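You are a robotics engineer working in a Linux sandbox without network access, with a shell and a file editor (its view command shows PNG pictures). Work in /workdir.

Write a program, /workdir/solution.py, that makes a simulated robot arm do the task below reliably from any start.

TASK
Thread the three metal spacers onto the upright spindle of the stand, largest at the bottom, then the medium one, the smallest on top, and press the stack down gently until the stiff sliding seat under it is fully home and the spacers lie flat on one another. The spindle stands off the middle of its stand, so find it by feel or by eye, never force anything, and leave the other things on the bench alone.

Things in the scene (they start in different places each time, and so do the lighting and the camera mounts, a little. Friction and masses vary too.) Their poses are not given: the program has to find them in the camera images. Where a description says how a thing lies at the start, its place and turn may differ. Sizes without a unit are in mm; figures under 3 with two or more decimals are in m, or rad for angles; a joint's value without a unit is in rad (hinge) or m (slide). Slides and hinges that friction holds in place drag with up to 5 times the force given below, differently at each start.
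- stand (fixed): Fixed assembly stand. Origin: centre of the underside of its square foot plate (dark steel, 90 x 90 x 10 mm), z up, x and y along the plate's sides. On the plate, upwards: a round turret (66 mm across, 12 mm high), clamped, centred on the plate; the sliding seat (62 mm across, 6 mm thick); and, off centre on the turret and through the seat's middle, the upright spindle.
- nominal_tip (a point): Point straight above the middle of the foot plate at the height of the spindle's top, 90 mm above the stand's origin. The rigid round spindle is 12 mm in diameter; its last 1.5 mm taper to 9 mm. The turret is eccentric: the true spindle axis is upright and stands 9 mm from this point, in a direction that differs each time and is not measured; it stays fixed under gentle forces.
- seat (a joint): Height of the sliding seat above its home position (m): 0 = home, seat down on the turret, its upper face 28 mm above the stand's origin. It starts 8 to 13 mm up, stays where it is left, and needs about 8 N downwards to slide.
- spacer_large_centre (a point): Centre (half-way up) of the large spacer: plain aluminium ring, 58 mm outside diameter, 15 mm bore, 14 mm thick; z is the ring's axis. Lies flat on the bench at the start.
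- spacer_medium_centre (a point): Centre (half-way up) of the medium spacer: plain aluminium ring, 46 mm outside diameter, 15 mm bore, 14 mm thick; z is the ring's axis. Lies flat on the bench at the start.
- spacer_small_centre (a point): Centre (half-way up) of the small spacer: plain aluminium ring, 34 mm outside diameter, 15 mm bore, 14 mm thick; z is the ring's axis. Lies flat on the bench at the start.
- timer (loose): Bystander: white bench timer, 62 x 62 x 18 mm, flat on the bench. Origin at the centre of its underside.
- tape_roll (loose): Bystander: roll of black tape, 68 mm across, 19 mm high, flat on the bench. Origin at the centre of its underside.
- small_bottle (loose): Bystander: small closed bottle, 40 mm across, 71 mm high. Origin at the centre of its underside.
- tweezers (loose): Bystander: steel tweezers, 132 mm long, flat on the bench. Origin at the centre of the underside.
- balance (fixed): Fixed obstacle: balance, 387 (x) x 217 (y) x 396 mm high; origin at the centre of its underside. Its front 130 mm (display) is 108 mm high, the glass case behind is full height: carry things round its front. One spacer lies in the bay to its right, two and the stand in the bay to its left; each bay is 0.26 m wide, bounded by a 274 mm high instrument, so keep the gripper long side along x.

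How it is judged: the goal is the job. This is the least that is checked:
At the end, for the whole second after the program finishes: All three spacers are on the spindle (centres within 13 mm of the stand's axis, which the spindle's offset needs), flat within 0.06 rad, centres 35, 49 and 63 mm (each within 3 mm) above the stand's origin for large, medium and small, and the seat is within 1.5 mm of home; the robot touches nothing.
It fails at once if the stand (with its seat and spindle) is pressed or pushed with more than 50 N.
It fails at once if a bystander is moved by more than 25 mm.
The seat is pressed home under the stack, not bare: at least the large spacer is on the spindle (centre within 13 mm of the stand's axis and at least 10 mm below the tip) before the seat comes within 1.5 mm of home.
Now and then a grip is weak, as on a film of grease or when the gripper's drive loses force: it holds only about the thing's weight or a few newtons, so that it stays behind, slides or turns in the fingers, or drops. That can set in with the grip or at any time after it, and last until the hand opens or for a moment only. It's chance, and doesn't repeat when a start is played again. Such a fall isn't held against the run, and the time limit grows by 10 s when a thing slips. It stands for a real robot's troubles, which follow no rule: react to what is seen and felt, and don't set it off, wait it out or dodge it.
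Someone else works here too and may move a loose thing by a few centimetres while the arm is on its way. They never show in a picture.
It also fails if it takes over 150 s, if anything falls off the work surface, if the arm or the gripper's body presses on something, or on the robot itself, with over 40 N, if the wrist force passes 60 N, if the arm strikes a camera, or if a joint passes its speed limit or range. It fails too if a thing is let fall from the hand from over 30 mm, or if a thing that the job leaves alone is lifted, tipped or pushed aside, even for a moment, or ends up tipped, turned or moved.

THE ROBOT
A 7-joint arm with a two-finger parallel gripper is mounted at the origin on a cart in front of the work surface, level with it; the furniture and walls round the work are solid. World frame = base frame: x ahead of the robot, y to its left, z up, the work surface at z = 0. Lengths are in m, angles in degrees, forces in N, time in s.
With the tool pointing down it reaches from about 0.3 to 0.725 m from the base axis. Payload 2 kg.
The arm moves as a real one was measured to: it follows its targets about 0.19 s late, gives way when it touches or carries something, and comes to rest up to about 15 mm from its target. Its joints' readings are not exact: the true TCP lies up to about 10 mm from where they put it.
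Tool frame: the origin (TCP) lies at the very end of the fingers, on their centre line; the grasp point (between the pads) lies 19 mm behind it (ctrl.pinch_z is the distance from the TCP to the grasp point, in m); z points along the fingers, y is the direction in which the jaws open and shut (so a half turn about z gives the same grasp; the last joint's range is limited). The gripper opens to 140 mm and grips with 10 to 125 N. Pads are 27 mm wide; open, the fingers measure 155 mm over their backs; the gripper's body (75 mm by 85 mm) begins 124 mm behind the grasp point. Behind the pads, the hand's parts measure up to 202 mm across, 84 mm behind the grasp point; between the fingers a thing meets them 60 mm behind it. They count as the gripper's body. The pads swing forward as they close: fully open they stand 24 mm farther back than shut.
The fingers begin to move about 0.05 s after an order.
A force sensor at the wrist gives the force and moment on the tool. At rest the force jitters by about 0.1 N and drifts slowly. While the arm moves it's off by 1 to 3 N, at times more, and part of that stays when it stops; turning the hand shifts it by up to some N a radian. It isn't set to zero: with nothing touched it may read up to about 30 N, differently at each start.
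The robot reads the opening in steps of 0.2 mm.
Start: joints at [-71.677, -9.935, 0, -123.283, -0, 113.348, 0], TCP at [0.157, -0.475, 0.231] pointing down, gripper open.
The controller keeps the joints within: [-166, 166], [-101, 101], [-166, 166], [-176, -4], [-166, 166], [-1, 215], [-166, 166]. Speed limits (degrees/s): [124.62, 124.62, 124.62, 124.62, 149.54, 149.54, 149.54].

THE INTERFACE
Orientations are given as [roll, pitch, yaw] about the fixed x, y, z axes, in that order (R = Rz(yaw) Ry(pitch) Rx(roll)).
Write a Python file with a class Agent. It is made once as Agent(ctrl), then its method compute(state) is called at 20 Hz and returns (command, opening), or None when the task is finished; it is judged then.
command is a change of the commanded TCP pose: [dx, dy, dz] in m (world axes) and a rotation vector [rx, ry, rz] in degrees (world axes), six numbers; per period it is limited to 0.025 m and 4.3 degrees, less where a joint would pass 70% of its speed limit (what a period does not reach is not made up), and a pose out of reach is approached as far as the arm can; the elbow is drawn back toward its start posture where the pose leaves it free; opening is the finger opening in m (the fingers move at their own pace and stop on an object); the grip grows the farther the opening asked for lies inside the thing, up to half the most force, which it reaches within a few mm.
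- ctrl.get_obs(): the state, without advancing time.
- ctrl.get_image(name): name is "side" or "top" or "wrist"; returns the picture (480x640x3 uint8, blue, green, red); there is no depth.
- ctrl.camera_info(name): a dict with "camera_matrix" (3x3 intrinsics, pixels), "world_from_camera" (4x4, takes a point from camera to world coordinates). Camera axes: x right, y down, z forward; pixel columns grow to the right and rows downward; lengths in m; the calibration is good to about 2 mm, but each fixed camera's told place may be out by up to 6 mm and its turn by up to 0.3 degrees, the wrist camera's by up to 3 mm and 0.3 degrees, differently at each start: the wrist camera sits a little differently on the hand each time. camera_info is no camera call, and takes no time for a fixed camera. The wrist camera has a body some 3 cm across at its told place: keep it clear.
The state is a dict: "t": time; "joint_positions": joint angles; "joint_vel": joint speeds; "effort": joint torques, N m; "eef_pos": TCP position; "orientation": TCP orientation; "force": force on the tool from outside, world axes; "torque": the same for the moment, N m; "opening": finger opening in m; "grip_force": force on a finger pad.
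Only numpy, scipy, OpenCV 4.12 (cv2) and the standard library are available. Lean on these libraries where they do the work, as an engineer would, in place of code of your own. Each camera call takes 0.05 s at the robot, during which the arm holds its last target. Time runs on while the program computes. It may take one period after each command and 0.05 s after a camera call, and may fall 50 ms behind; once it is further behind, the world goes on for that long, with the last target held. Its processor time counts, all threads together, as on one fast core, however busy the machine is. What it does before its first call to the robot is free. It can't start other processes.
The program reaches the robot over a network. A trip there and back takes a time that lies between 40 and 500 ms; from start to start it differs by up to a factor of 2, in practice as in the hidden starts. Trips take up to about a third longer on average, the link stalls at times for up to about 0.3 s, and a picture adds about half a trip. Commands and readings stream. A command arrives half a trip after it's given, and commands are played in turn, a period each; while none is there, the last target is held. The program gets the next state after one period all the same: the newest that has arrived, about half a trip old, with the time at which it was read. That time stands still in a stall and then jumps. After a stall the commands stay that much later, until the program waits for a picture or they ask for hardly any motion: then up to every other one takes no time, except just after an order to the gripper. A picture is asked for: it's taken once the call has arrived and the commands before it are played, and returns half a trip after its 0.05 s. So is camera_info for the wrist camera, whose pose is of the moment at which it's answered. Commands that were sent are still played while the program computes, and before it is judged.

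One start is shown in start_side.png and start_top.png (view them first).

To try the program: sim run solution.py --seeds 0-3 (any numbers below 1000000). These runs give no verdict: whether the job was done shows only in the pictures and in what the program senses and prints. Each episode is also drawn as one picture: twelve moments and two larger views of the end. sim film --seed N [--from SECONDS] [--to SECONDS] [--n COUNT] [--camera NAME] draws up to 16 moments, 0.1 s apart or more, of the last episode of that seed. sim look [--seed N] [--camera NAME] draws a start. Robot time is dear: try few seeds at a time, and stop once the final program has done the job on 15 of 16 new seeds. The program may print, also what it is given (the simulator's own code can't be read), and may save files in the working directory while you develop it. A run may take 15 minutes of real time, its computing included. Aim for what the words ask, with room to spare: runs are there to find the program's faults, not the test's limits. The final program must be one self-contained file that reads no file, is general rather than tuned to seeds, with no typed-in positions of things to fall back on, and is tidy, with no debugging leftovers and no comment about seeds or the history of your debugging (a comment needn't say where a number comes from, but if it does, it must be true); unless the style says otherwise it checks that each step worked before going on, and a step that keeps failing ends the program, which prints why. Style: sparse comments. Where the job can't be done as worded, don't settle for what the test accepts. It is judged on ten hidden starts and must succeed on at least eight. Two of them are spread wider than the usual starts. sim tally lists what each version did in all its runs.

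View /workdir/start_side.png

View /workdir/start_top.png

```bash
cd /workdir; ls -la; sim --help; sim run --help; sim look --help; sim film --help; nproc; python3 -V
```

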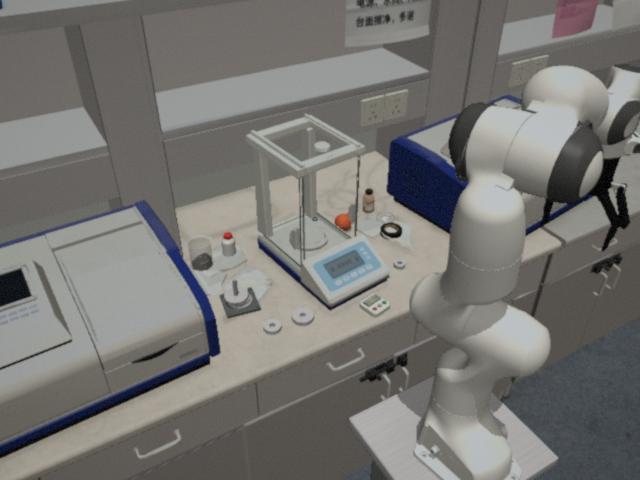

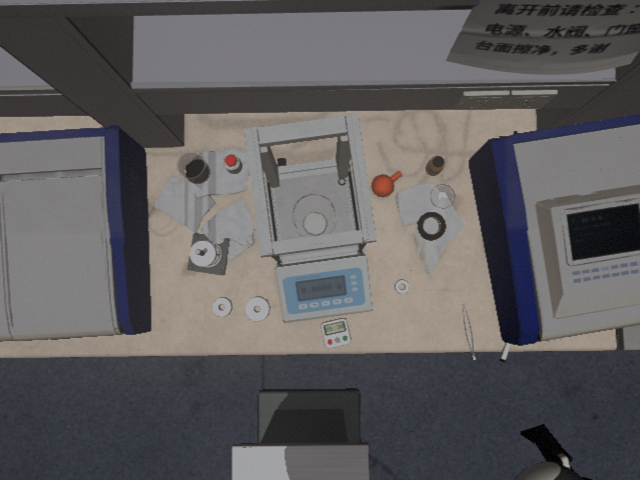

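```text
total 876
drwxr-xr-x  3 agent agent   4096 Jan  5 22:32 .
drwxr-xr-x 23 root  root    4096 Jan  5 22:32 ..
drwxr-xr-x  2 agent agent   4096 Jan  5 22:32 pics
-rw-r--r--  1 agent agent 450484 Jan  1  1970 start_side.png
-rw-r--r--  1 agent agent 430143 Jan  1  1970 start_top.png
usage: sim [-h] {run,look,film,tally} ...

positional arguments:
  {run,look,film,tally}

options:
  -h, --help            show this help message and exit
usage: sim run [-h] [--seeds SEEDS] [--film] program

positional arguments:
  program

options:
  -h, --help     show this help message and exit
  --seeds SEEDS
  --film
usage: sim look [-h] [--seed SEED] [--camera CAMERA]

options:
  -h, --help       show this help message and exit
  --seed SEED
  --camera CAMERA
usage: sim film [-h] [--seed SEED] [--from START] [--to STOP] [--n N]
                [--camera CAMERA]

options:
  -h, --help       show this help message and exit
  --seed SEED
  --from START
  --to STOP
  --n N
  --camera CAMERA
4
Python 3.13.15
```

```bash
cd /workdir; mkdir -p d; cat > probe.py <<'E'
import numpy as np, cv2, pickle, time, os
class Agent:
    def __init__(s,c):
        s.c=c
    def compute(s,st):
        c=s.c; np.set_printoptions(precision=4,suppress=True)
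        n=len([f for f in os.listdir('/workdir/d') if f.startswith('start')])
        d={k:(c.get_image(k),c.camera_info(k)) for k in('top','side','wrist')}
        d['st']=st
        if n<2:
            print(st,c.pinch_z,[a for a in dir(c) if a[0]!='_'])
            for k in('top','side','wrist'): print(k,d[k][1])
        print(c.get_obs()['t'])
        pickle.dump(d,open('/workdir/d/start_%d.pkl'%(time.time()*1000),'wb'))
        return None
E
time sim run probe.py --seeds 0-11; ls d pics; sim look --seed 1 --camera wrist
```

```text
seed 0: ran (4.56 s)
  peaks (forces smoothed over 0.04 s; joint_speed as a share of its limit): {'wrist_N': 0.05, 'joint_speed': 0.0}
  printed:
    {'t': 0.0, 'joint_positions': array([ -71.6771,   -9.8263,    0.0002, -123.2618,   -0.    ,  113.3511,
              0.0002]), 'joint_vel': array([-0.209 , -0.0772, -0.1973, -0.0162,  0.0987,  0.3281,  0.0279]), 'effort': array([ -0.025 , -25.7755,  -0.171 ,  23.9833,   0.6492,   2.5623,
             0.0816]), 'eef_pos': array([ 0.1572, -0.4746,  0.2304]), 'orientation': array([180.    ,   0.0844, -71.6771]), 'force': array([ 3.0875,  5.9114, -9.9002]), 'torque': array([ 0.1894, -0.0084,  0.0523]), 'grip_force': 0.0, 'opening': 0.140045} 0.0188 ['IKError', 'camera_info', 'get_image', 'get_obs', 'pinch_z']
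    top {'camera_matrix': array([[592.39  ,   0.    , 318.0006],
           [  0.    , 592.39  , 238.4743],
           [  0.    ,   0.    ,   1.    ]]), 'world_from_camera': array([[ 0.0027, -0.9971,  0.0766,  0.5131],
           [-1.    , -0.0028, -0.0014, -0.0427],
           [ 0.0016, -0.0766, -0.9971,  1.3925],
           [ 0.    ,  0.    ,  0.    ,  1.    ]])}
    side {'camera_matrix': array([[584.3728,   0.    , 323.8807],
           [  0.    , 584.3728, 242.8709],
           [  0.    ,   0.    ,   1.    ]]), 'world_from_camera': array([[-0.5356, -0.4898,  0.6879, -0.5296],
           [-0.8443,  0.3248, -0.4261,  0.6217],
           [-0.0147, -0.8091, -0.5875,  1.0362],
           [ 0.    ,  0.    ,  0.    ,  1.    ]])}
    wrist {'camera_matrix': array([[530.0675,   0.    , 320.2021],
           [  0.    , 530.0675, 244.409 ],
           [  0.    ,   0.    ,   1.    ]]), 'world_from_camera': array([[ 0.9494,  0.3059,  0.0717,  0.1422],
           [ 0.3141, -0.9252, -0.2131, -0.3996],
           [ 0.0012,  0.2248, -0.9744,  0.453 ],
           [ 0.    ,  0.    ,  0.    ,  1.    ]])}
    2.9917
seed 1: ran (3.9 s)
  peaks (forces smoothed over 0.04 s; joint_speed as a share of its limit): {'wrist_N': 0.05, 'joint_speed': 0.0}
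  printed:
    {'t': 0.0, 'joint_positions': array([ -71.677 ,   -9.8262,    0.    , -123.2619,    0.    ,  113.3514,
             -0.    ]), 'joint_vel': array([-0.1786, -0.0001,  0.199 ,  0.1634,  0.1247,  0.1705,  0.0874]), 'effort': array([ -0.0215, -25.7489,  -0.1583,  24.0149,   0.6729,   2.5725,
             0.0812]), 'eef_pos': array([ 0.1572, -0.4746,  0.2304]), 'orientation': array([-180.    ,    0.0843,  -71.677 ]), 'force': array([ 0.874 , -5.6517, -2.5533]), 'torque': array([ 0.0148, -0.0116,  0.0149]), 'grip_force': 0.0, 'opening': 0.140045} 0.0188 ['IKError', 'camera_info', 'get_image', 'get_obs', 'pinch_z']
    top {'camera_matrix': array([[592.39  ,   0.    , 318.0006],
           [  0.    , 592.39  , 238.4743],
           [  0.    ,   0.    ,   1.    ]]), 'world_from_camera': array([[-0.0193, -0.9985,  0.052 ,  0.5129],
           [-0.9998,  0.019 , -0.0065, -0.0534],
           [ 0.0055, -0.0521, -0.9986,  1.388 ],
           [ 0.    ,  0.    ,  0.    ,  1.    ]])}
    side {'camera_matrix': array([[584.3728,   0.    , 323.8807],
           [  0.    , 584.3728, 242.8709],
           [  0.    ,   0.    ,   1.    ]]), 'world_from_camera': array([[-0.5456, -0.5021,  0.671 , -0.512 ],
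           [-0.838 ,  0.3327, -0.4325,  0.6267],
           [-0.0061, -0.7982, -0.6023,  1.0594],
           [ 0.    ,  0.    ,  0.    ,  1.    ]])}
    wrist {'camera_matrix': array([[530.0675,   0.    , 320.2021],
           [  0.    , 530.0675, 244.409 ],
           [  0.    ,   0.    ,   1.    ]]), 'world_from_camera': array([[ 0.9494,  0.3059,  0.0717,  0.1422],
           [ 0.3141, -0.9252, -0.2131, -0.3996],
           [ 0.0012,  0.2248, -0.9744,  0.453 ],
           [ 0.    ,  0.    ,  0.    ,  1.    ]])}
    2.3917
seed 2: ran (3.11 s)
  peaks (forces smoothed over 0.04 s; joint_speed as a share of its limit): {'wrist_N': 0.05, 'joint_speed': 0.0}
  printed:
    {'t': 0.0, 'joint_positions': array([ -71.6769,   -9.8262,    0.0001, -123.2618,   -0.0001,  113.3515,
              0.    ]), 'joint_vel': array([ 0.1282,  0.0828,  0.0992, -0.1677,  0.0991,  0.0645,  0.0232]), 'effort': array([ -0.0255, -25.7733,  -0.198 ,  23.983 ,   0.6565,   2.5641,
             0.0528]), 'eef_pos': array([ 0.1572, -0.4746,  0.2304]), 'orientation': array([179.9999,   0.0842, -71.6768]), 'force': array([-0.231 , -2.1403, -8.5004]), 'torque': array([ 0.046 , -0.1254,  0.0291]), 'grip_force': 0.0, 'opening': 0.140045} 0.0188 ['IKError', 'camera_info', 'get_image', 'get_obs', 'pinch_z']
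    top {'camera_matrix': array([[592.39  ,   0.    , 318.0006],
           [  0.    , 592.39  , 238.4743],
           [  0.    ,   0.    ,   1.    ]]), 'world_from_camera': array([[-0.0294, -0.9968,  0.0739,  0.4991],
           [-0.9996,  0.0297,  0.0029, -0.0609],
           [-0.0051, -0.0737, -0.9973,  1.4169],
           [ 0.    ,  0.    ,  0.    ,  1.    ]])}
    side {'camera_matrix': array([[584.3728,   0.    , 323.8807],
           [  0.    , 584.3728, 242.8709],
           [  0.    ,   0.    ,   1.    ]]), 'world_from_camera': array([[-0.5227, -0.4954,  0.6938, -0.5069],
           [-0.8522,  0.3248, -0.4102,  0.6217],
           [-0.0222, -0.8056, -0.592 ,  1.0545],
           [ 0.    ,  0.    ,  0.    ,  1.    ]])}
    wrist {'camera_matrix': array([[530.0675,   0.    , 320.2021],
           [  0.    , 530.0675, 244.409 ],
           [  0.    ,   0.    ,   1.    ]]), 'world_from_camera': array([[ 0.9494,  0.3059,  0.0717,  0.1422],
           [ 0.3141, -0.9252, -0.2131, -0.3996],
           [ 0.0012,  0.2248, -0.9744,  0.453 ],
           [ 0.    ,  0.    ,  0.    ,  1.    ]])}
    1.6667
seed 3: ran (3.12 s)
  peaks (forces smoothed over 0.04 s; joint_speed as a share of its limit): {'wrist_N': 0.05, 'joint_speed': 0.0}
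  printed:
    {'t': 0.0, 'joint_positions': array([ -71.677 ,   -9.8262,   -0.    , -123.2618,    0.0002,  113.3513,
              0.0001]), 'joint_vel': array([ 0.0198,  0.1238, -0.0663, -0.1193, -0.0015, -0.1136, -0.0039]), 'effort': array([  0.0015, -25.7619,  -0.1841,  23.9587,   0.6558,   2.5795,
             0.0867]), 'eef_pos': array([ 0.1572, -0.4746,  0.2304]), 'orientation': array([-179.9999,    0.0843,  -71.6771]), 'force': array([2.7952, 0.005 , 0.2928]), 'torque': array([-0.0045, -0.0395,  0.0175]), 'grip_force': 0.0, 'opening': 0.140045} 0.0188 ['IKError', 'camera_info', 'get_image', 'get_obs', 'pinch_z']
    top {'camera_matrix': array([[592.39  ,   0.    , 318.0006],
           [  0.    , 592.39  , 238.4743],
           [  0.    ,   0.    ,   1.    ]]), 'world_from_camera': array([[-0.0125, -0.9981,  0.0598,  0.5144],
           [-0.9999,  0.0127,  0.0025, -0.0614],
           [-0.0033, -0.0597, -0.9982,  1.4118],
           [ 0.    ,  0.    ,  0.    ,  1.    ]])}
    side {'camera_matrix': array([[584.3728,   0.    , 323.8807],
           [  0.    , 584.3728, 242.8709],
           [  0.    ,   0.    ,   1.    ]]), 'world_from_camera': array([[-0.4926, -0.5274,  0.6923, -0.53  ],
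           [-0.8699,  0.2745, -0.4099,  0.6192],
           [ 0.0261, -0.8041, -0.594 ,  1.0512],
           [ 0.    ,  0.    ,  0.    ,  1.    ]])}
    wrist {'camera_matrix': array([[530.0675,   0.    , 320.2021],
           [  0.    , 530.0675, 244.409 ],
           [  0.    ,   0.    ,   1.    ]]), 'world_from_camera': array([[ 0.9494,  0.3059,  0.0717,  0.1422],
           [ 0.3141, -0.9252, -0.2131, -0.3996],
           [ 0.0012,  0.2248, -0.9744,  0.453 ],
           [ 0.    ,  0.    ,  0.    ,  1.    ]])}
    1.6833
seed 4: ran (4.57 s)
  peaks (forces smoothed over 0.04 s; joint_speed as a share of its limit): {'wrist_N': 0.05, 'joint_speed': 0.0}
  printed:
    2.9917
seed 5: ran (4.18 s)
  peaks (forces smoothed over 0.04 s; joint_speed as a share of its limit): {'wrist_N': 0.05, 'joint_speed': 0.0}
  printed:
    2.6333
seed 6: ran (3.63 s)
  peaks (forces smoothed over 0.04 s; joint_speed as a share of its limit): {'wrist_N': 0.05, 'joint_speed': 0.0}
  printed:
    2.125
seed 7: ran (3.54 s)
  peaks (forces smoothed over 0.04 s; joint_speed as a share of its limit): {'wrist_N': 0.05, 'joint_speed': 0.0}
  printed:
    2.025
seed 8: ran (3.38 s)
  peaks (forces smoothed over 0.04 s; joint_speed as a share of its limit): {'wrist_N': 0.05, 'joint_speed': 0.0}
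  printed:
    1.9333
seed 9: ran (3.51 s)
  peaks (forces smoothed over 0.04 s; joint_speed as a share of its limit): {'wrist_N': 0.05, 'joint_speed': 0.0}
  printed:
    2.0083
seed 10: ran (4.28 s)
  peaks (forces smoothed over 0.04 s; joint_speed as a share of its limit): {'wrist_N': 0.05, 'joint_speed': 0.0}
  printed:
    2.6667
seed 11: ran (4.04 s)
  peaks (forces smoothed over 0.04 s; joint_speed as a share of its limit): {'wrist_N': 0.05, 'joint_speed': 0.0}
  printed:
    2.525
12 run
d:
start_1799188408193.pkl
start_1799188408332.pkl
start_1799188408942.pkl
start_1799188409457.pkl
start_1799188415644.pkl
start_1799188415673.pkl
start_1799188416128.pkl
start_1799188416666.pkl
start_1799188422117.pkl
start_1799188422480.pkl
start_1799188423272.pkl
start_1799188423532.pkl

pics:
picture: /workdir/pics/look_1.png

real	0m23.087s
user	0m0.046s
sys	0m0.004s
```

```bash
cd /workdir; cat > ortho.py <<'E'
import numpy as np, cv2, pickle, glob
def ortho(img,info,z=0,x0=0.25,x1=0.85,y0=-0.5,y1=0.45,r=0.0015):
    K=info['camera_matrix'];T=np.linalg.inv(info['world_from_camera'])
    A=np.array([[0,-r,x1],[-r,0,y1],[0,0,z],[0,0,1]])
    return cv2.warpPerspective(img,K@T[:3]@A,(int((y1-y0)/r),int((x1-x0)/r)),flags=cv2.INTER_CUBIC|cv2.WARP_INVERSE_MAP)
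if __name__=='__main__':
    o=[]
    for f in sorted(glob.glob('d/start*')):
        d=pickle.load(open(f,'rb')); im=ortho(*d['top'])
        for x in np.arange(.3,.85,.1): cv2.putText(im,'%.1f-'%x,(0,int((.85-x)/.0015)+4),0,.4,(0,255,255))
        for y in np.arange(-.4,.45,.1): cv2.putText(im,'|%.1f'%y,(int((.45-y)/.0015),395),0,.4,(0,255,255))
        o.append(im)
    for k in range(2): cv2.imwrite('m%d.png'%k,np.vstack([np.hstack(o[i:i+2]) for i in range(6*k,6*k+6,2)]))
E
python3 ortho.py
```

View /workdir/m0.png

View /workdir/m1.png

View /workdir/pics/look_1.png

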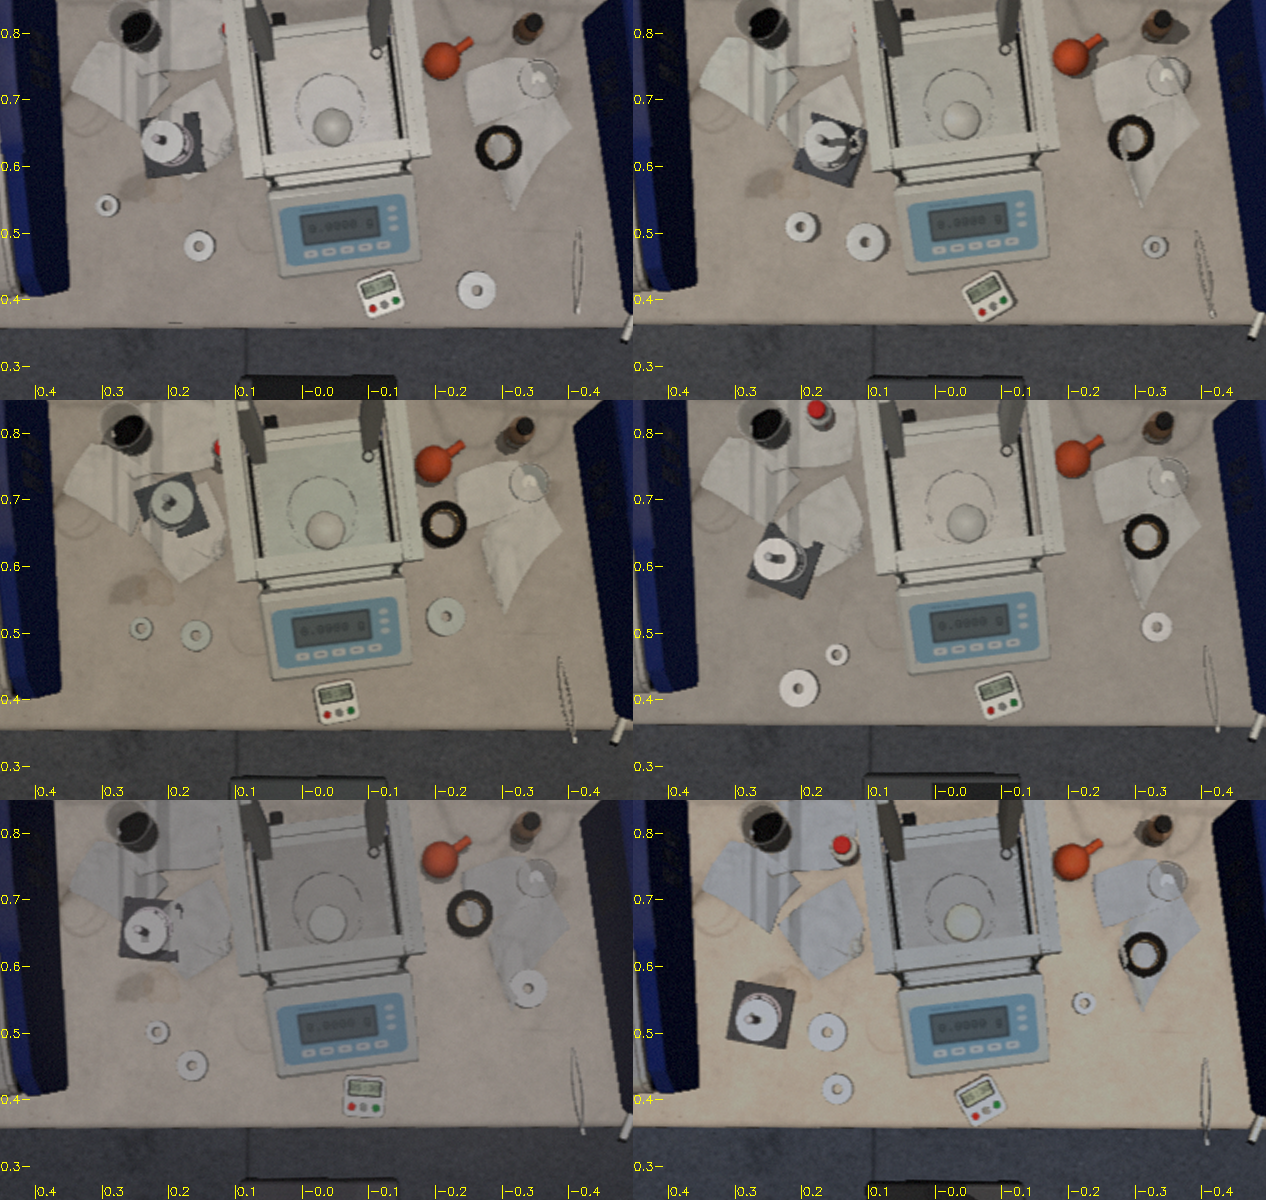

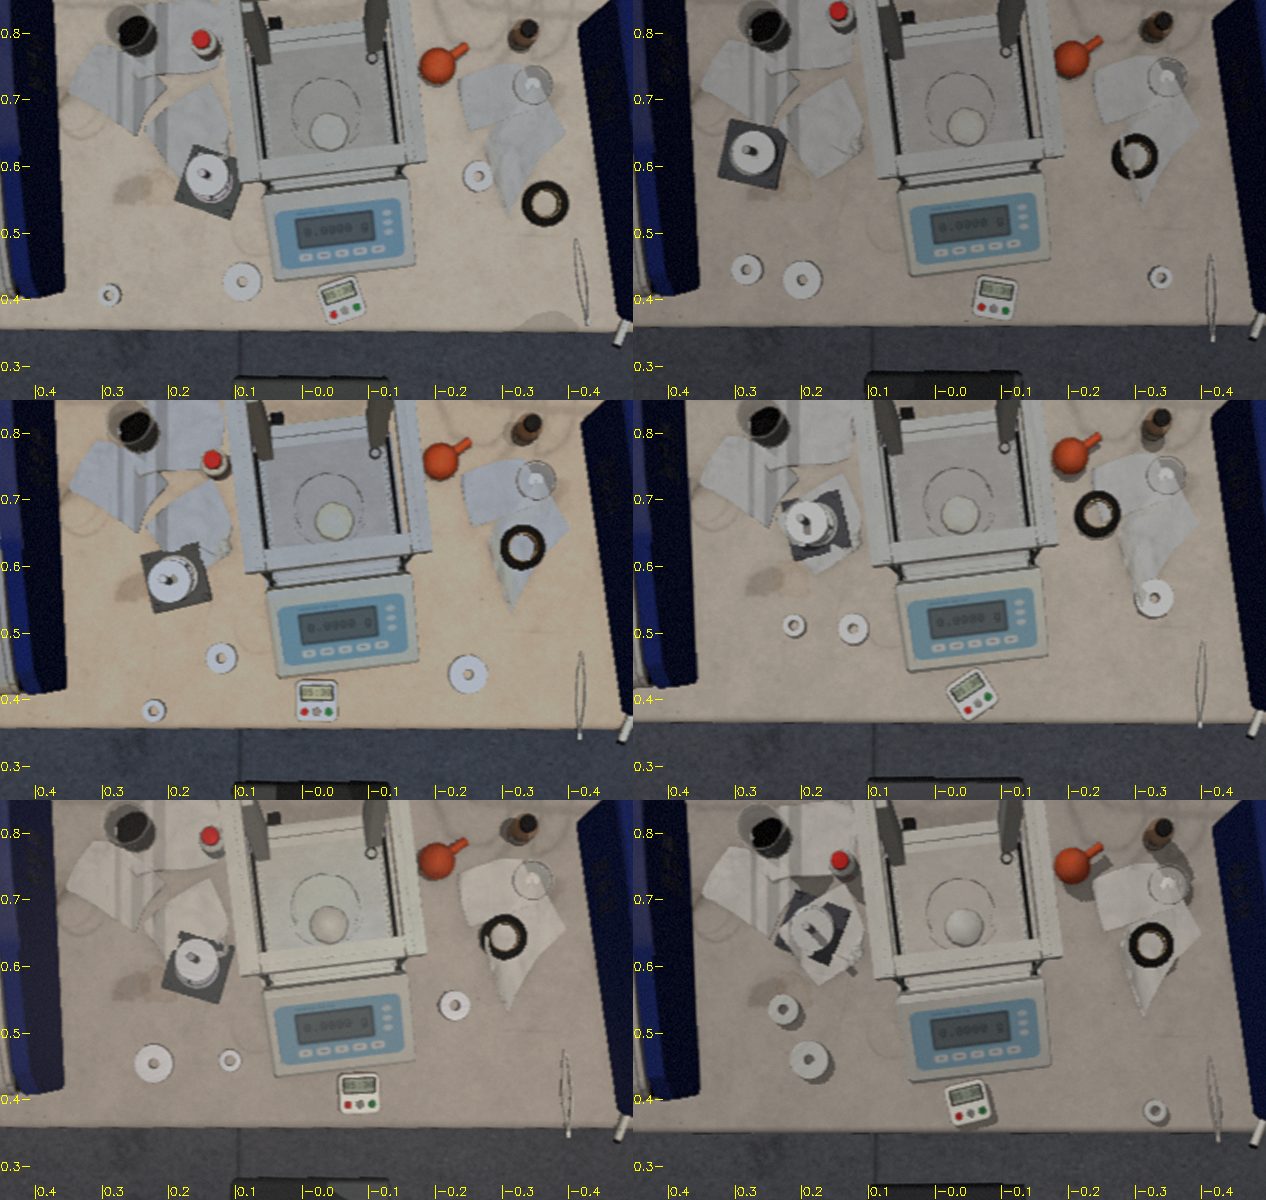

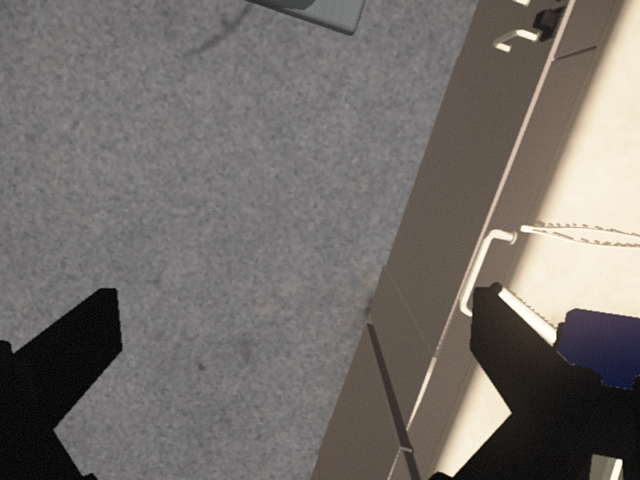

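```bash
cd /workdir; cat > vis.py <<'E'
import cv2
import numpy as np
from scipy.ndimage import map_coordinates
from scipy.optimize import least_squares
from scipy.spatial.transform import Rotation

cv2.setNumThreads(1)

SPACERS = {"large": 0.029, "medium": 0.023, "small": 0.017}
THICK, BORE = 0.014, 0.0075
SEAT_RADIUS, SEAT_HOME, SEAT_START = 0.031, 0.028, 0.0385
TIP_HEIGHT, TIP_RADIUS, SPINDLE_RADIUS = 0.090, 0.0045, 0.006
BALANCE_HALF_WIDTH, BAY_WIDTH = 0.1085, 0.26
PANEL_HEIGHT = 0.06
REACH = 0.76


class Failure(Exception):
    pass


class View:
    """A picture with the pose of the camera that took it."""

    def __init__(self, image, matrix, pose):
        self.image, self.matrix = image, matrix
        self.rot, self.origin = pose[:3, :3], pose[:3, 3]

    def project(self, points):
        p = (points - self.origin) @ self.rot @ self.matrix.T
        return p[..., :2] / p[..., 2:]

    def sample(self, points):
        uv = self.project(points).astype(np.float32)
        return cv2.remap(self.image.astype(np.float32), uv, None, cv2.INTER_LINEAR)


class Plan:
    """A view redrawn on a level plane: columns along x, rows along y."""

    def __init__(self, view, centre, half, z, step):
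        self.step, self.z = step, z
        self.corner = np.asarray(centre[:2]) - half
        size = np.round(2 * np.broadcast_to(half, 2) / step).astype(int) + 1
        plane = np.column_stack([[step, 0, 0], [0, step, 0], np.append(self.corner, z) - view.origin])
        self.image = cv2.warpPerspective(
            view.image, view.matrix @ view.rot.T @ plane, tuple(size),
            flags=cv2.INTER_LINEAR | cv2.WARP_INVERSE_MAP, borderMode=cv2.BORDER_REPLICATE).astype(np.float32)
        self.xy = self.corner + step * np.dstack(np.meshgrid(*map(np.arange, size)))
        smooth = cv2.GaussianBlur(self.image, (0, 0), 0.7)
        gx, gy = (cv2.Sobel(smooth, -1, *d, scale=1 / 8) for d in ((1, 0), (0, 1)))
        xx, yy, xy = (cv2.transform(a, np.ones((1, 3)) / 3) for a in (gx * gx, gy * gy, gx * gy))
        norm = xx + yy + 2.5 ** 2
        self.edges = (xx - yy) / norm, 2 * xy / norm

    def polar(self, radius):
        n = int(radius / self.step) + 3
        x, y = np.meshgrid(*[np.arange(-n, n + 1) * self.step] * 2)
        return np.hypot(x, y), np.arctan2(y, x)

    def roundness(self, radius):
        """How well edges follow a circle about each pixel, up to 1."""
        r, angle = self.polar(radius)
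        weight = np.exp(-0.5 * ((r - radius) / (0.6 * self.step)) ** 2)
        weight /= weight.sum()
        return sum(cv2.filter2D(e, -1, weight * f(2 * angle), borderType=cv2.BORDER_CONSTANT)
                   for e, f in zip(self.edges, (np.cos, np.sin)))

    def band(self, values, inner, outer):
        r, _ = self.polar(outer)
        weight = (r >= inner) & (r <= outer)
        return cv2.filter2D(values.astype(np.float32), -1, weight / weight.sum())

    def best(self, score):
        i = np.unravel_index(np.argmax(score), score.shape)
        return np.append(self.xy[i], self.z), score[i]

    def spacer_score(self, radius):
        blue = self.image[..., 0]
        light = self.band(blue > 0.75 * np.median(blue), BORE + 0.002, radius - 0.002)
        busy = self.band(np.hypot(*self.edges), BORE + 0.004, radius - 0.004)
        return (0.7 * self.roundness(radius) + 0.3 * self.roundness(BORE) - 0.2 * busy) * light

    def seat_score(self):
        blue = self.image[..., 0]
        dark = blue < 0.75 * np.median(blue)
        plate = np.minimum(self.band(dark, SEAT_RADIUS + 0.003, 0.055), 0.3)
        return (self.roundness(SEAT_RADIUS) + plate) * self.band(~dark, 0.012, SEAT_RADIUS - 0.002)


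class Bench:
    """The two bays, laid out from the light blue display panel of the balance."""

    def __init__(self, top):
        plan = Plan(top, (REACH * 0.7, 0), np.array([0.25, 0.5]), PANEL_HEIGHT, 0.003)
        hsv = cv2.cvtColor(cv2.blur(plan.image, (3, 3)).astype(np.uint8), cv2.COLOR_BGR2HSV)
        mask = cv2.inRange(hsv, (88, 55, 70), (110, 190, 255))
        outlines, _ = cv2.findContours(mask, cv2.RETR_EXTERNAL, cv2.CHAIN_APPROX_SIMPLE)
        if not outlines:
            raise Failure("the balance is not in the overhead picture")
        centre, size, angle = cv2.minAreaRect(max(outlines, key=cv2.contourArea))
        self.panel = plan.corner + plan.step * np.array(centre)
        turn = np.radians((angle + 45) % 90 - 45)
        self.left = np.array([-np.sin(turn), np.cos(turn)])
        self.dbg=(np.array(size)*3,np.degrees(turn))

    def across(self, xy):
        """Distance to the left of the balance's centre line."""
        return (xy[..., :2] - self.panel) @ self.left
E
cat > t1.py <<'E'
from vis import *
import pickle,glob,time
np.set_printoptions(precision=3,suppress=True,linewidth=200)
for f in sorted(glob.glob('d/start*')):
    d=pickle.load(open(f,'rb')); im,i=d['top']; v=View(im,i['camera_matrix'],i['world_from_camera'])
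    t=time.time();b=Bench(v); print(b.panel,b.dbg)
    def rep(n,p,s):
        c,q=p.best(s); c2,q2=p.best(s*(np.linalg.norm(p.xy-c[:2],axis=2)>.02)); print('  ',n,c[:2],'%.2f'%q,c2[:2],'%.2f'%q2,end='')
    p=Plan(v,(.54,0),np.array([.22,.48]),THICK,.0015)
    ok=(np.linalg.norm(p.xy,axis=2)<REACH)
    for n,r in SPACERS.items(): rep(n[0],p,p.spacer_score(r)*ok)
    p=Plan(v,(.54,0),np.array([.22,.48]),SEAT_START,.0015)
    rep('st',p,p.seat_score()*ok*(b.across(p.xy)>.11)); print(' %.2f'%(time.time()-t))
E
python3 t1.py
python3 - <<'E'
import pickle,glob,cv2,numpy as np
d=pickle.load(open(sorted(glob.glob('/workdir/d/start*'))[5],'rb'))
cv2.imwrite('/workdir/m0.png',np.vstack([cv2.resize(d['side'][0][90:390,80:560],None,fx=2.5,fy=2.5,interpolation=cv2.INTER_CUBIC),cv2.resize(d['top'][0][100:370,80:560],None,fx=2.5,fy=2.5,interpolation=cv2.INTER_CUBIC)]))
E
```

View /workdir/m0.png

```text
[ 0.506 -0.067] (array([ 79.689, 175.985]), np.float64(6.911227226257324))
   l [0.638 0.204] 0.78 [ 0.416 -0.264] 0.77   m [0.482 0.15 ] 0.72 [ 0.658 -0.048] 0.54   s [0.542 0.288] 0.68 [0.484 0.149] 0.46   st [0.635 0.2  ] 1.08 [0.67  0.315] 0.77 0.33
[ 0.511 -0.06 ] (array([ 78.225, 174.536]), np.float64(6.952957630157472))
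   l [0.488 0.101] 0.75 [0.637 0.16 ] 0.56   m [0.511 0.197] 0.76 [ 0.67 -0.04] 0.44   s [ 0.481 -0.329] 0.62 [0.511 0.195] 0.42   st [0.635 0.156] 0.99 [0.675 0.323] 0.78 0.30
[ 0.502 -0.055] (array([ 75.599, 171.92 ]), np.float64(6.981057643890381))
   l [0.695 0.191] 0.75 [ 0.526 -0.217] 0.58   m [0.496 0.155] 0.58 [ 0.655 -0.039] 0.47   s [ 0.662 -0.211] 0.54 [0.509 0.234] 0.46   st [0.692 0.184] 1.24 [0.667 0.327] 0.76 0.29
[ 0.51  -0.062] (array([ 78.993, 175.977]), np.float64(6.842773914337158))
   l [0.419 0.201] 0.89 [0.611 0.236] 0.75   m [ 0.511 -0.333] 0.82 [0.421 0.203] 0.46   s [0.469 0.144] 0.76 [ 0.644 -0.315] 0.57   st [0.61 0.23] 1.25 [0.675 0.321] 0.75 0.24
[ 0.507 -0.064] (array([ 80.747, 177.866]), np.float64(7.125016689300537))
   l [0.65 0.23] 0.74 [ 0.568 -0.339] 0.53   m [0.454 0.16 ] 0.57 [ 0.664 -0.04 ] 0.38   s [ 0.679 -0.252] 0.51 [0.503 0.213] 0.48   st [0.647 0.225] 1.14 [0.67  0.318] 0.69 0.25
[ 0.506 -0.061] (array([ 83.299, 179.414]), np.float64(6.911227226257324))
   l [0.52  0.263] 0.81 [0.502 0.155] 0.68   m [0.416 0.141] 0.63 [ 0.665 -0.046] 0.47   s [ 0.617 -0.312] 0.64 [ 0.545 -0.226] 0.58   st [0.518 0.257] 1.20 [0.67 0.32] 0.75 0.26
[ 0.501 -0.059] (array([ 82.3  , 178.928]), np.float64(6.581944942474365))
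   l [0.587 0.138] 0.82 [0.427 0.086] 0.59   m [ 0.587 -0.265] 0.60 [ 0.652 -0.043] 0.42   s [ 0.545 -0.363] 0.61 [0.409 0.285] 0.57   st [0.587 0.135] 1.13 [0.667 0.32 ] 0.73 0.24
[ 0.508 -0.062] (array([ 79.258, 176.377]), np.float64(7.125016689300537))
   l [0.622 0.267] 0.85 [0.431 0.195] 0.73   m [0.446 0.278] 0.69 [ 0.659 -0.049] 0.44   s [ 0.434 -0.339] 0.63 [ 0.614 -0.3  ] 0.45   st [0.62  0.261] 1.27 [0.673 0.323] 0.71 0.25
[ 0.505 -0.064] (array([ 83.759, 179.79 ]), np.float64(6.842773914337158))
   l [0.578 0.194] 0.81 [ 0.439 -0.25 ] 0.76   m [0.463 0.117] 0.73 [ 0.629 -0.332] 0.45   s [0.385 0.219] 0.75 [ 0.628 -0.33 ] 0.61   st [0.575 0.191] 1.21 [0.67 0.32] 0.77 0.29
[ 0.514 -0.059] (array([ 79.419, 175.985]), np.float64(6.911227226257324))
   l [0.667 0.188] 0.76 [ 0.554 -0.33 ] 0.63   m [0.508 0.119] 0.70 [ 0.677 -0.04 ] 0.44   s [0.512 0.207] 0.62 [ 0.675 -0.246] 0.50   st [0.662 0.183] 1.02 [0.677 0.323] 0.76 0.41
[ 0.507 -0.059] (array([ 75.537, 170.652]), np.float64(6.483074188232422))
   l [0.455 0.218] 0.82 [0.61  0.155] 0.80   m [ 0.542 -0.231] 0.79 [ 0.662 -0.043] 0.49   s [0.46  0.104] 0.67 [ 0.644 -0.303] 0.57   st [0.608 0.15 ] 1.17 [0.671 0.323] 0.76 0.39
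[ 0.498 -0.063] (array([ 79.589, 175.977]), np.float64(6.842773914337158))
   l [0.461 0.184] 0.77 [0.653 0.178] 0.51   m [0.536 0.224] 0.76 [0.463 0.181] 0.43   s [ 0.386 -0.33 ] 0.68 [ 0.631 -0.323] 0.56   st [0.65  0.174] 0.89 [0.661 0.318] 0.77 0.42
```

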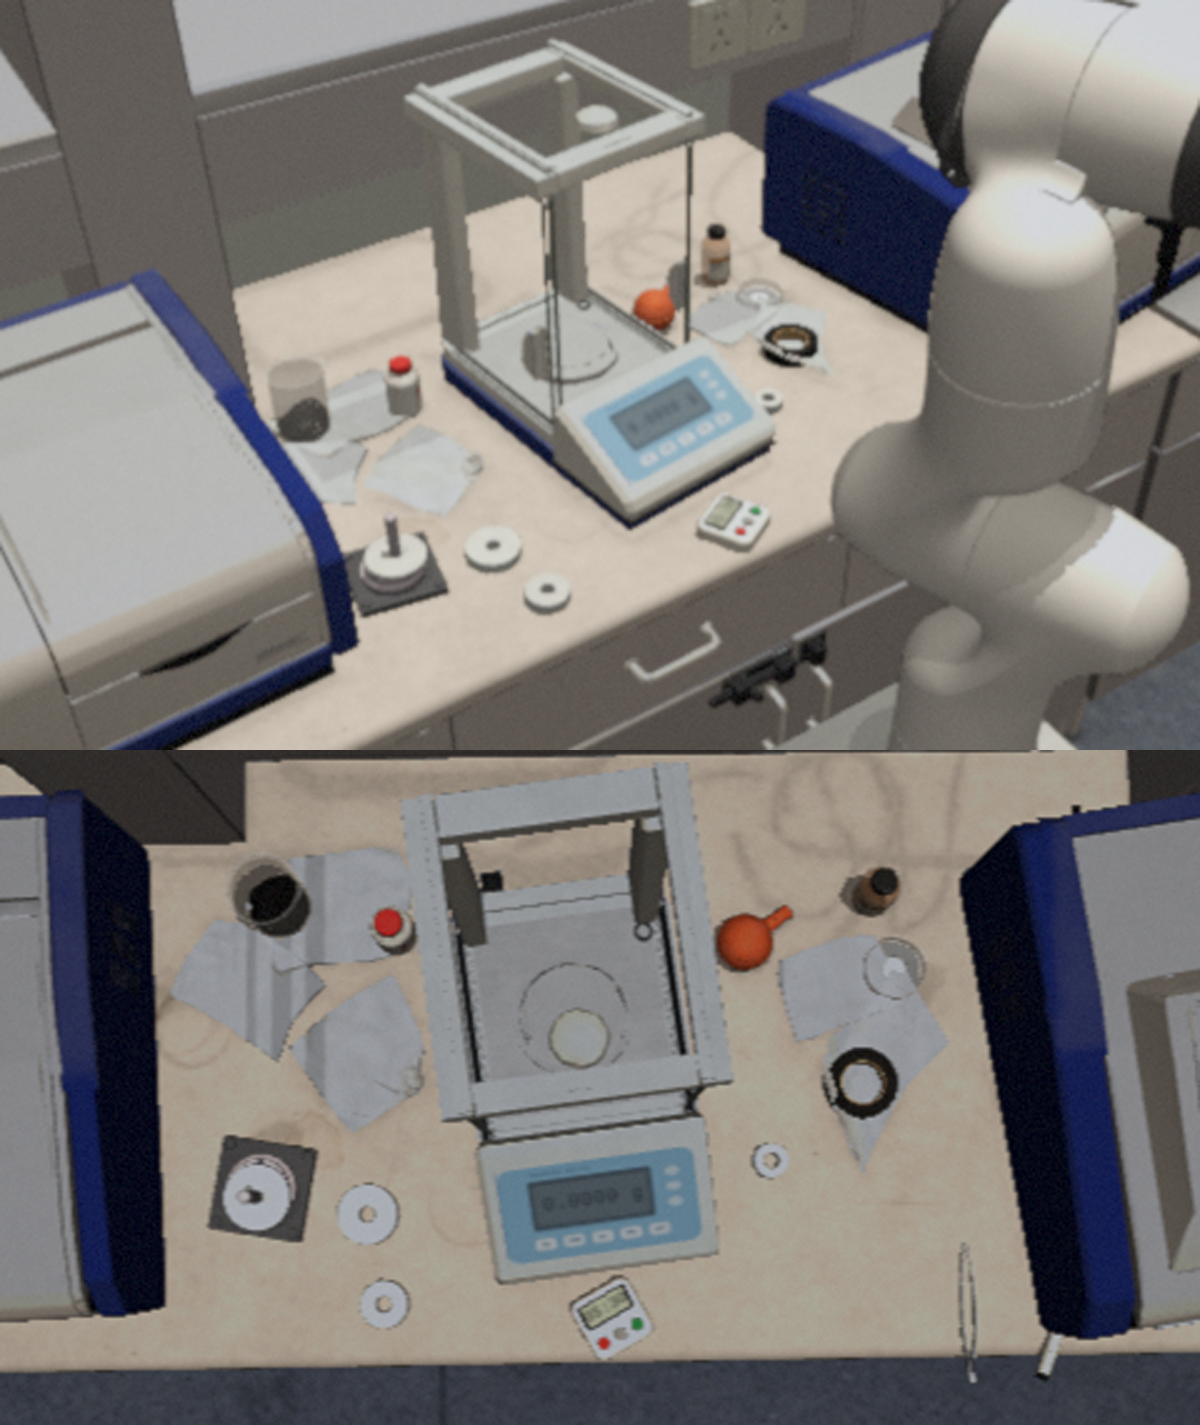

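```bash
cd /workdir; cat vis.py > probe.py; cat >> probe.py <<'E'

import pickle,time
def down(yaw): return Rotation.from_euler('xyz',[180,0,yaw],degrees=True)
class Agent:
    def __init__(s,c):
        s.c=c; s.g=s.run(); s.log=[]; s.pics=[]; s.op=0.08
    def compute(s,st):
        s.st=st
        r=next(s.g,None)
        s.log.append((st,s.p.copy(),s.yaw,s.op))
        if r is None: pickle.dump((s.log,s.pics),open('/workdir/d/p2_%d.pkl'%(s.tag),'wb'))
        return r
    def go(s,p,yaw,T,wait=0):
        p0,y0=s.p.copy(),s.yaw;n=int(T*20)
        for i in range(1,n+1):
            u=(1-np.cos(np.pi*i/n))/2
            q=p0+(np.array(p)-p0)*u;y=y0+(yaw-y0)*u
            c=np.r_[q-s.p,0,0,y-s.yaw];s.p,s.yaw=q,y
            yield c,s.op
        for i in range(int(wait*20)): yield np.zeros(6),s.op
    def pic(s,n):
        im=s.c.get_image(n);st=s.c.get_obs();i=s.c.camera_info(n);s.pics.append((n,im,i,st,s.c.get_obs()))
        return View(im,i['camera_matrix'],i['world_from_camera'])
    def run(s):
        s.p=s.st['eef_pos'].copy();s.yaw=s.st['orientation'][2]
        v=s.pic('top');b=Bench(v)
        p=Plan(v,(.54,0),np.array([.22,.48]),SEAT_START,.0015)
        seat,_=p.best(p.seat_score()*(b.across(p.xy)>.11)*(np.linalg.norm(p.xy,axis=2)<REACH))
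        s.tag=int(seat[0]*1000)
        p=Plan(v,(.54,0),np.array([.22,.48]),THICK,.0015)
        ring,_=p.best(p.spacer_score(.023)*(b.across(p.xy)>.11)*(np.linalg.norm(p.xy-seat[:2],axis=2)>.06))
        print(seat,ring)
        yield from s.go([.36,-.3,.23],-90,2)
        yield from s.go([.38,.2,.16],-90,3)
        x,y=seat[:2]
        yield from s.go([x,y,.13],-90,2,2)
        s.pic('wrist');s.pic('side');s.pic('top')
        yield from s.go([x,y,.11],-90,.5,1.5)
        s.pic('wrist')
        for ax in range(3):
            for d in (.002,.002,.002,-.002,-.002,-.002):
                yield from s.go(s.p+np.eye(3)[ax]*d,-90,.1,1.1)
        yield from s.go([*ring[:2],.12],-90,1.5,1.5)
        s.pic('wrist')
        yield from s.go([*ring[:2],.05],-90,1,1.5)
        s.pic('wrist');s.pic('side')
        for o in (.058,.034,0):
            s.op=o
            yield from s.go(s.p,-90,.1,1.2)
            s.pic('wrist')
        s.pic('side')
        yield from s.go([.42,.2,.15],-90,1.5)
        yield from s.go([.42,.2,.15],90,3,2)
        s.pic('side')
E
sim run probe.py --seeds 1-2; ls d pics
```

```text
seed 1: ran (63.27 s, 0.16 s of it while the program computed)
  peaks (forces smoothed over 0.04 s; joint_speed as a share of its limit): {'wrist_N': 0.74, 'joint_speed': 0.57}
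  printed:
    [0.692  0.1845 0.0385] [0.4955 0.1545 0.014 ]
seed 2: ran (59.37 s, 0.07 s of it while the program computed)
  peaks (forces smoothed over 0.04 s; joint_speed as a share of its limit): {'wrist_N': 1.71, 'joint_speed': 0.57}; upsets: ['spacer_large was moved 19 mm at 6.6 s']
  printed:
    [0.635  0.156  0.0385] [0.5105 0.1965 0.014 ]
seed 1 drawn, picture: /workdir/pics/film_14_1.png
seed 2 drawn, picture: /workdir/pics/film_14_2.png
2 run
d:
p2_635.pkl
p2_692.pkl
start_1799188408193.pkl
start_1799188408332.pkl
start_1799188408942.pkl
start_1799188409457.pkl
start_1799188415644.pkl
start_1799188415673.pkl
start_1799188416128.pkl
start_1799188416666.pkl
start_1799188422117.pkl
start_1799188422480.pkl
start_1799188423272.pkl
start_1799188423532.pkl

pics:
film_14_1.png
film_14_2.png
look_1.png
```

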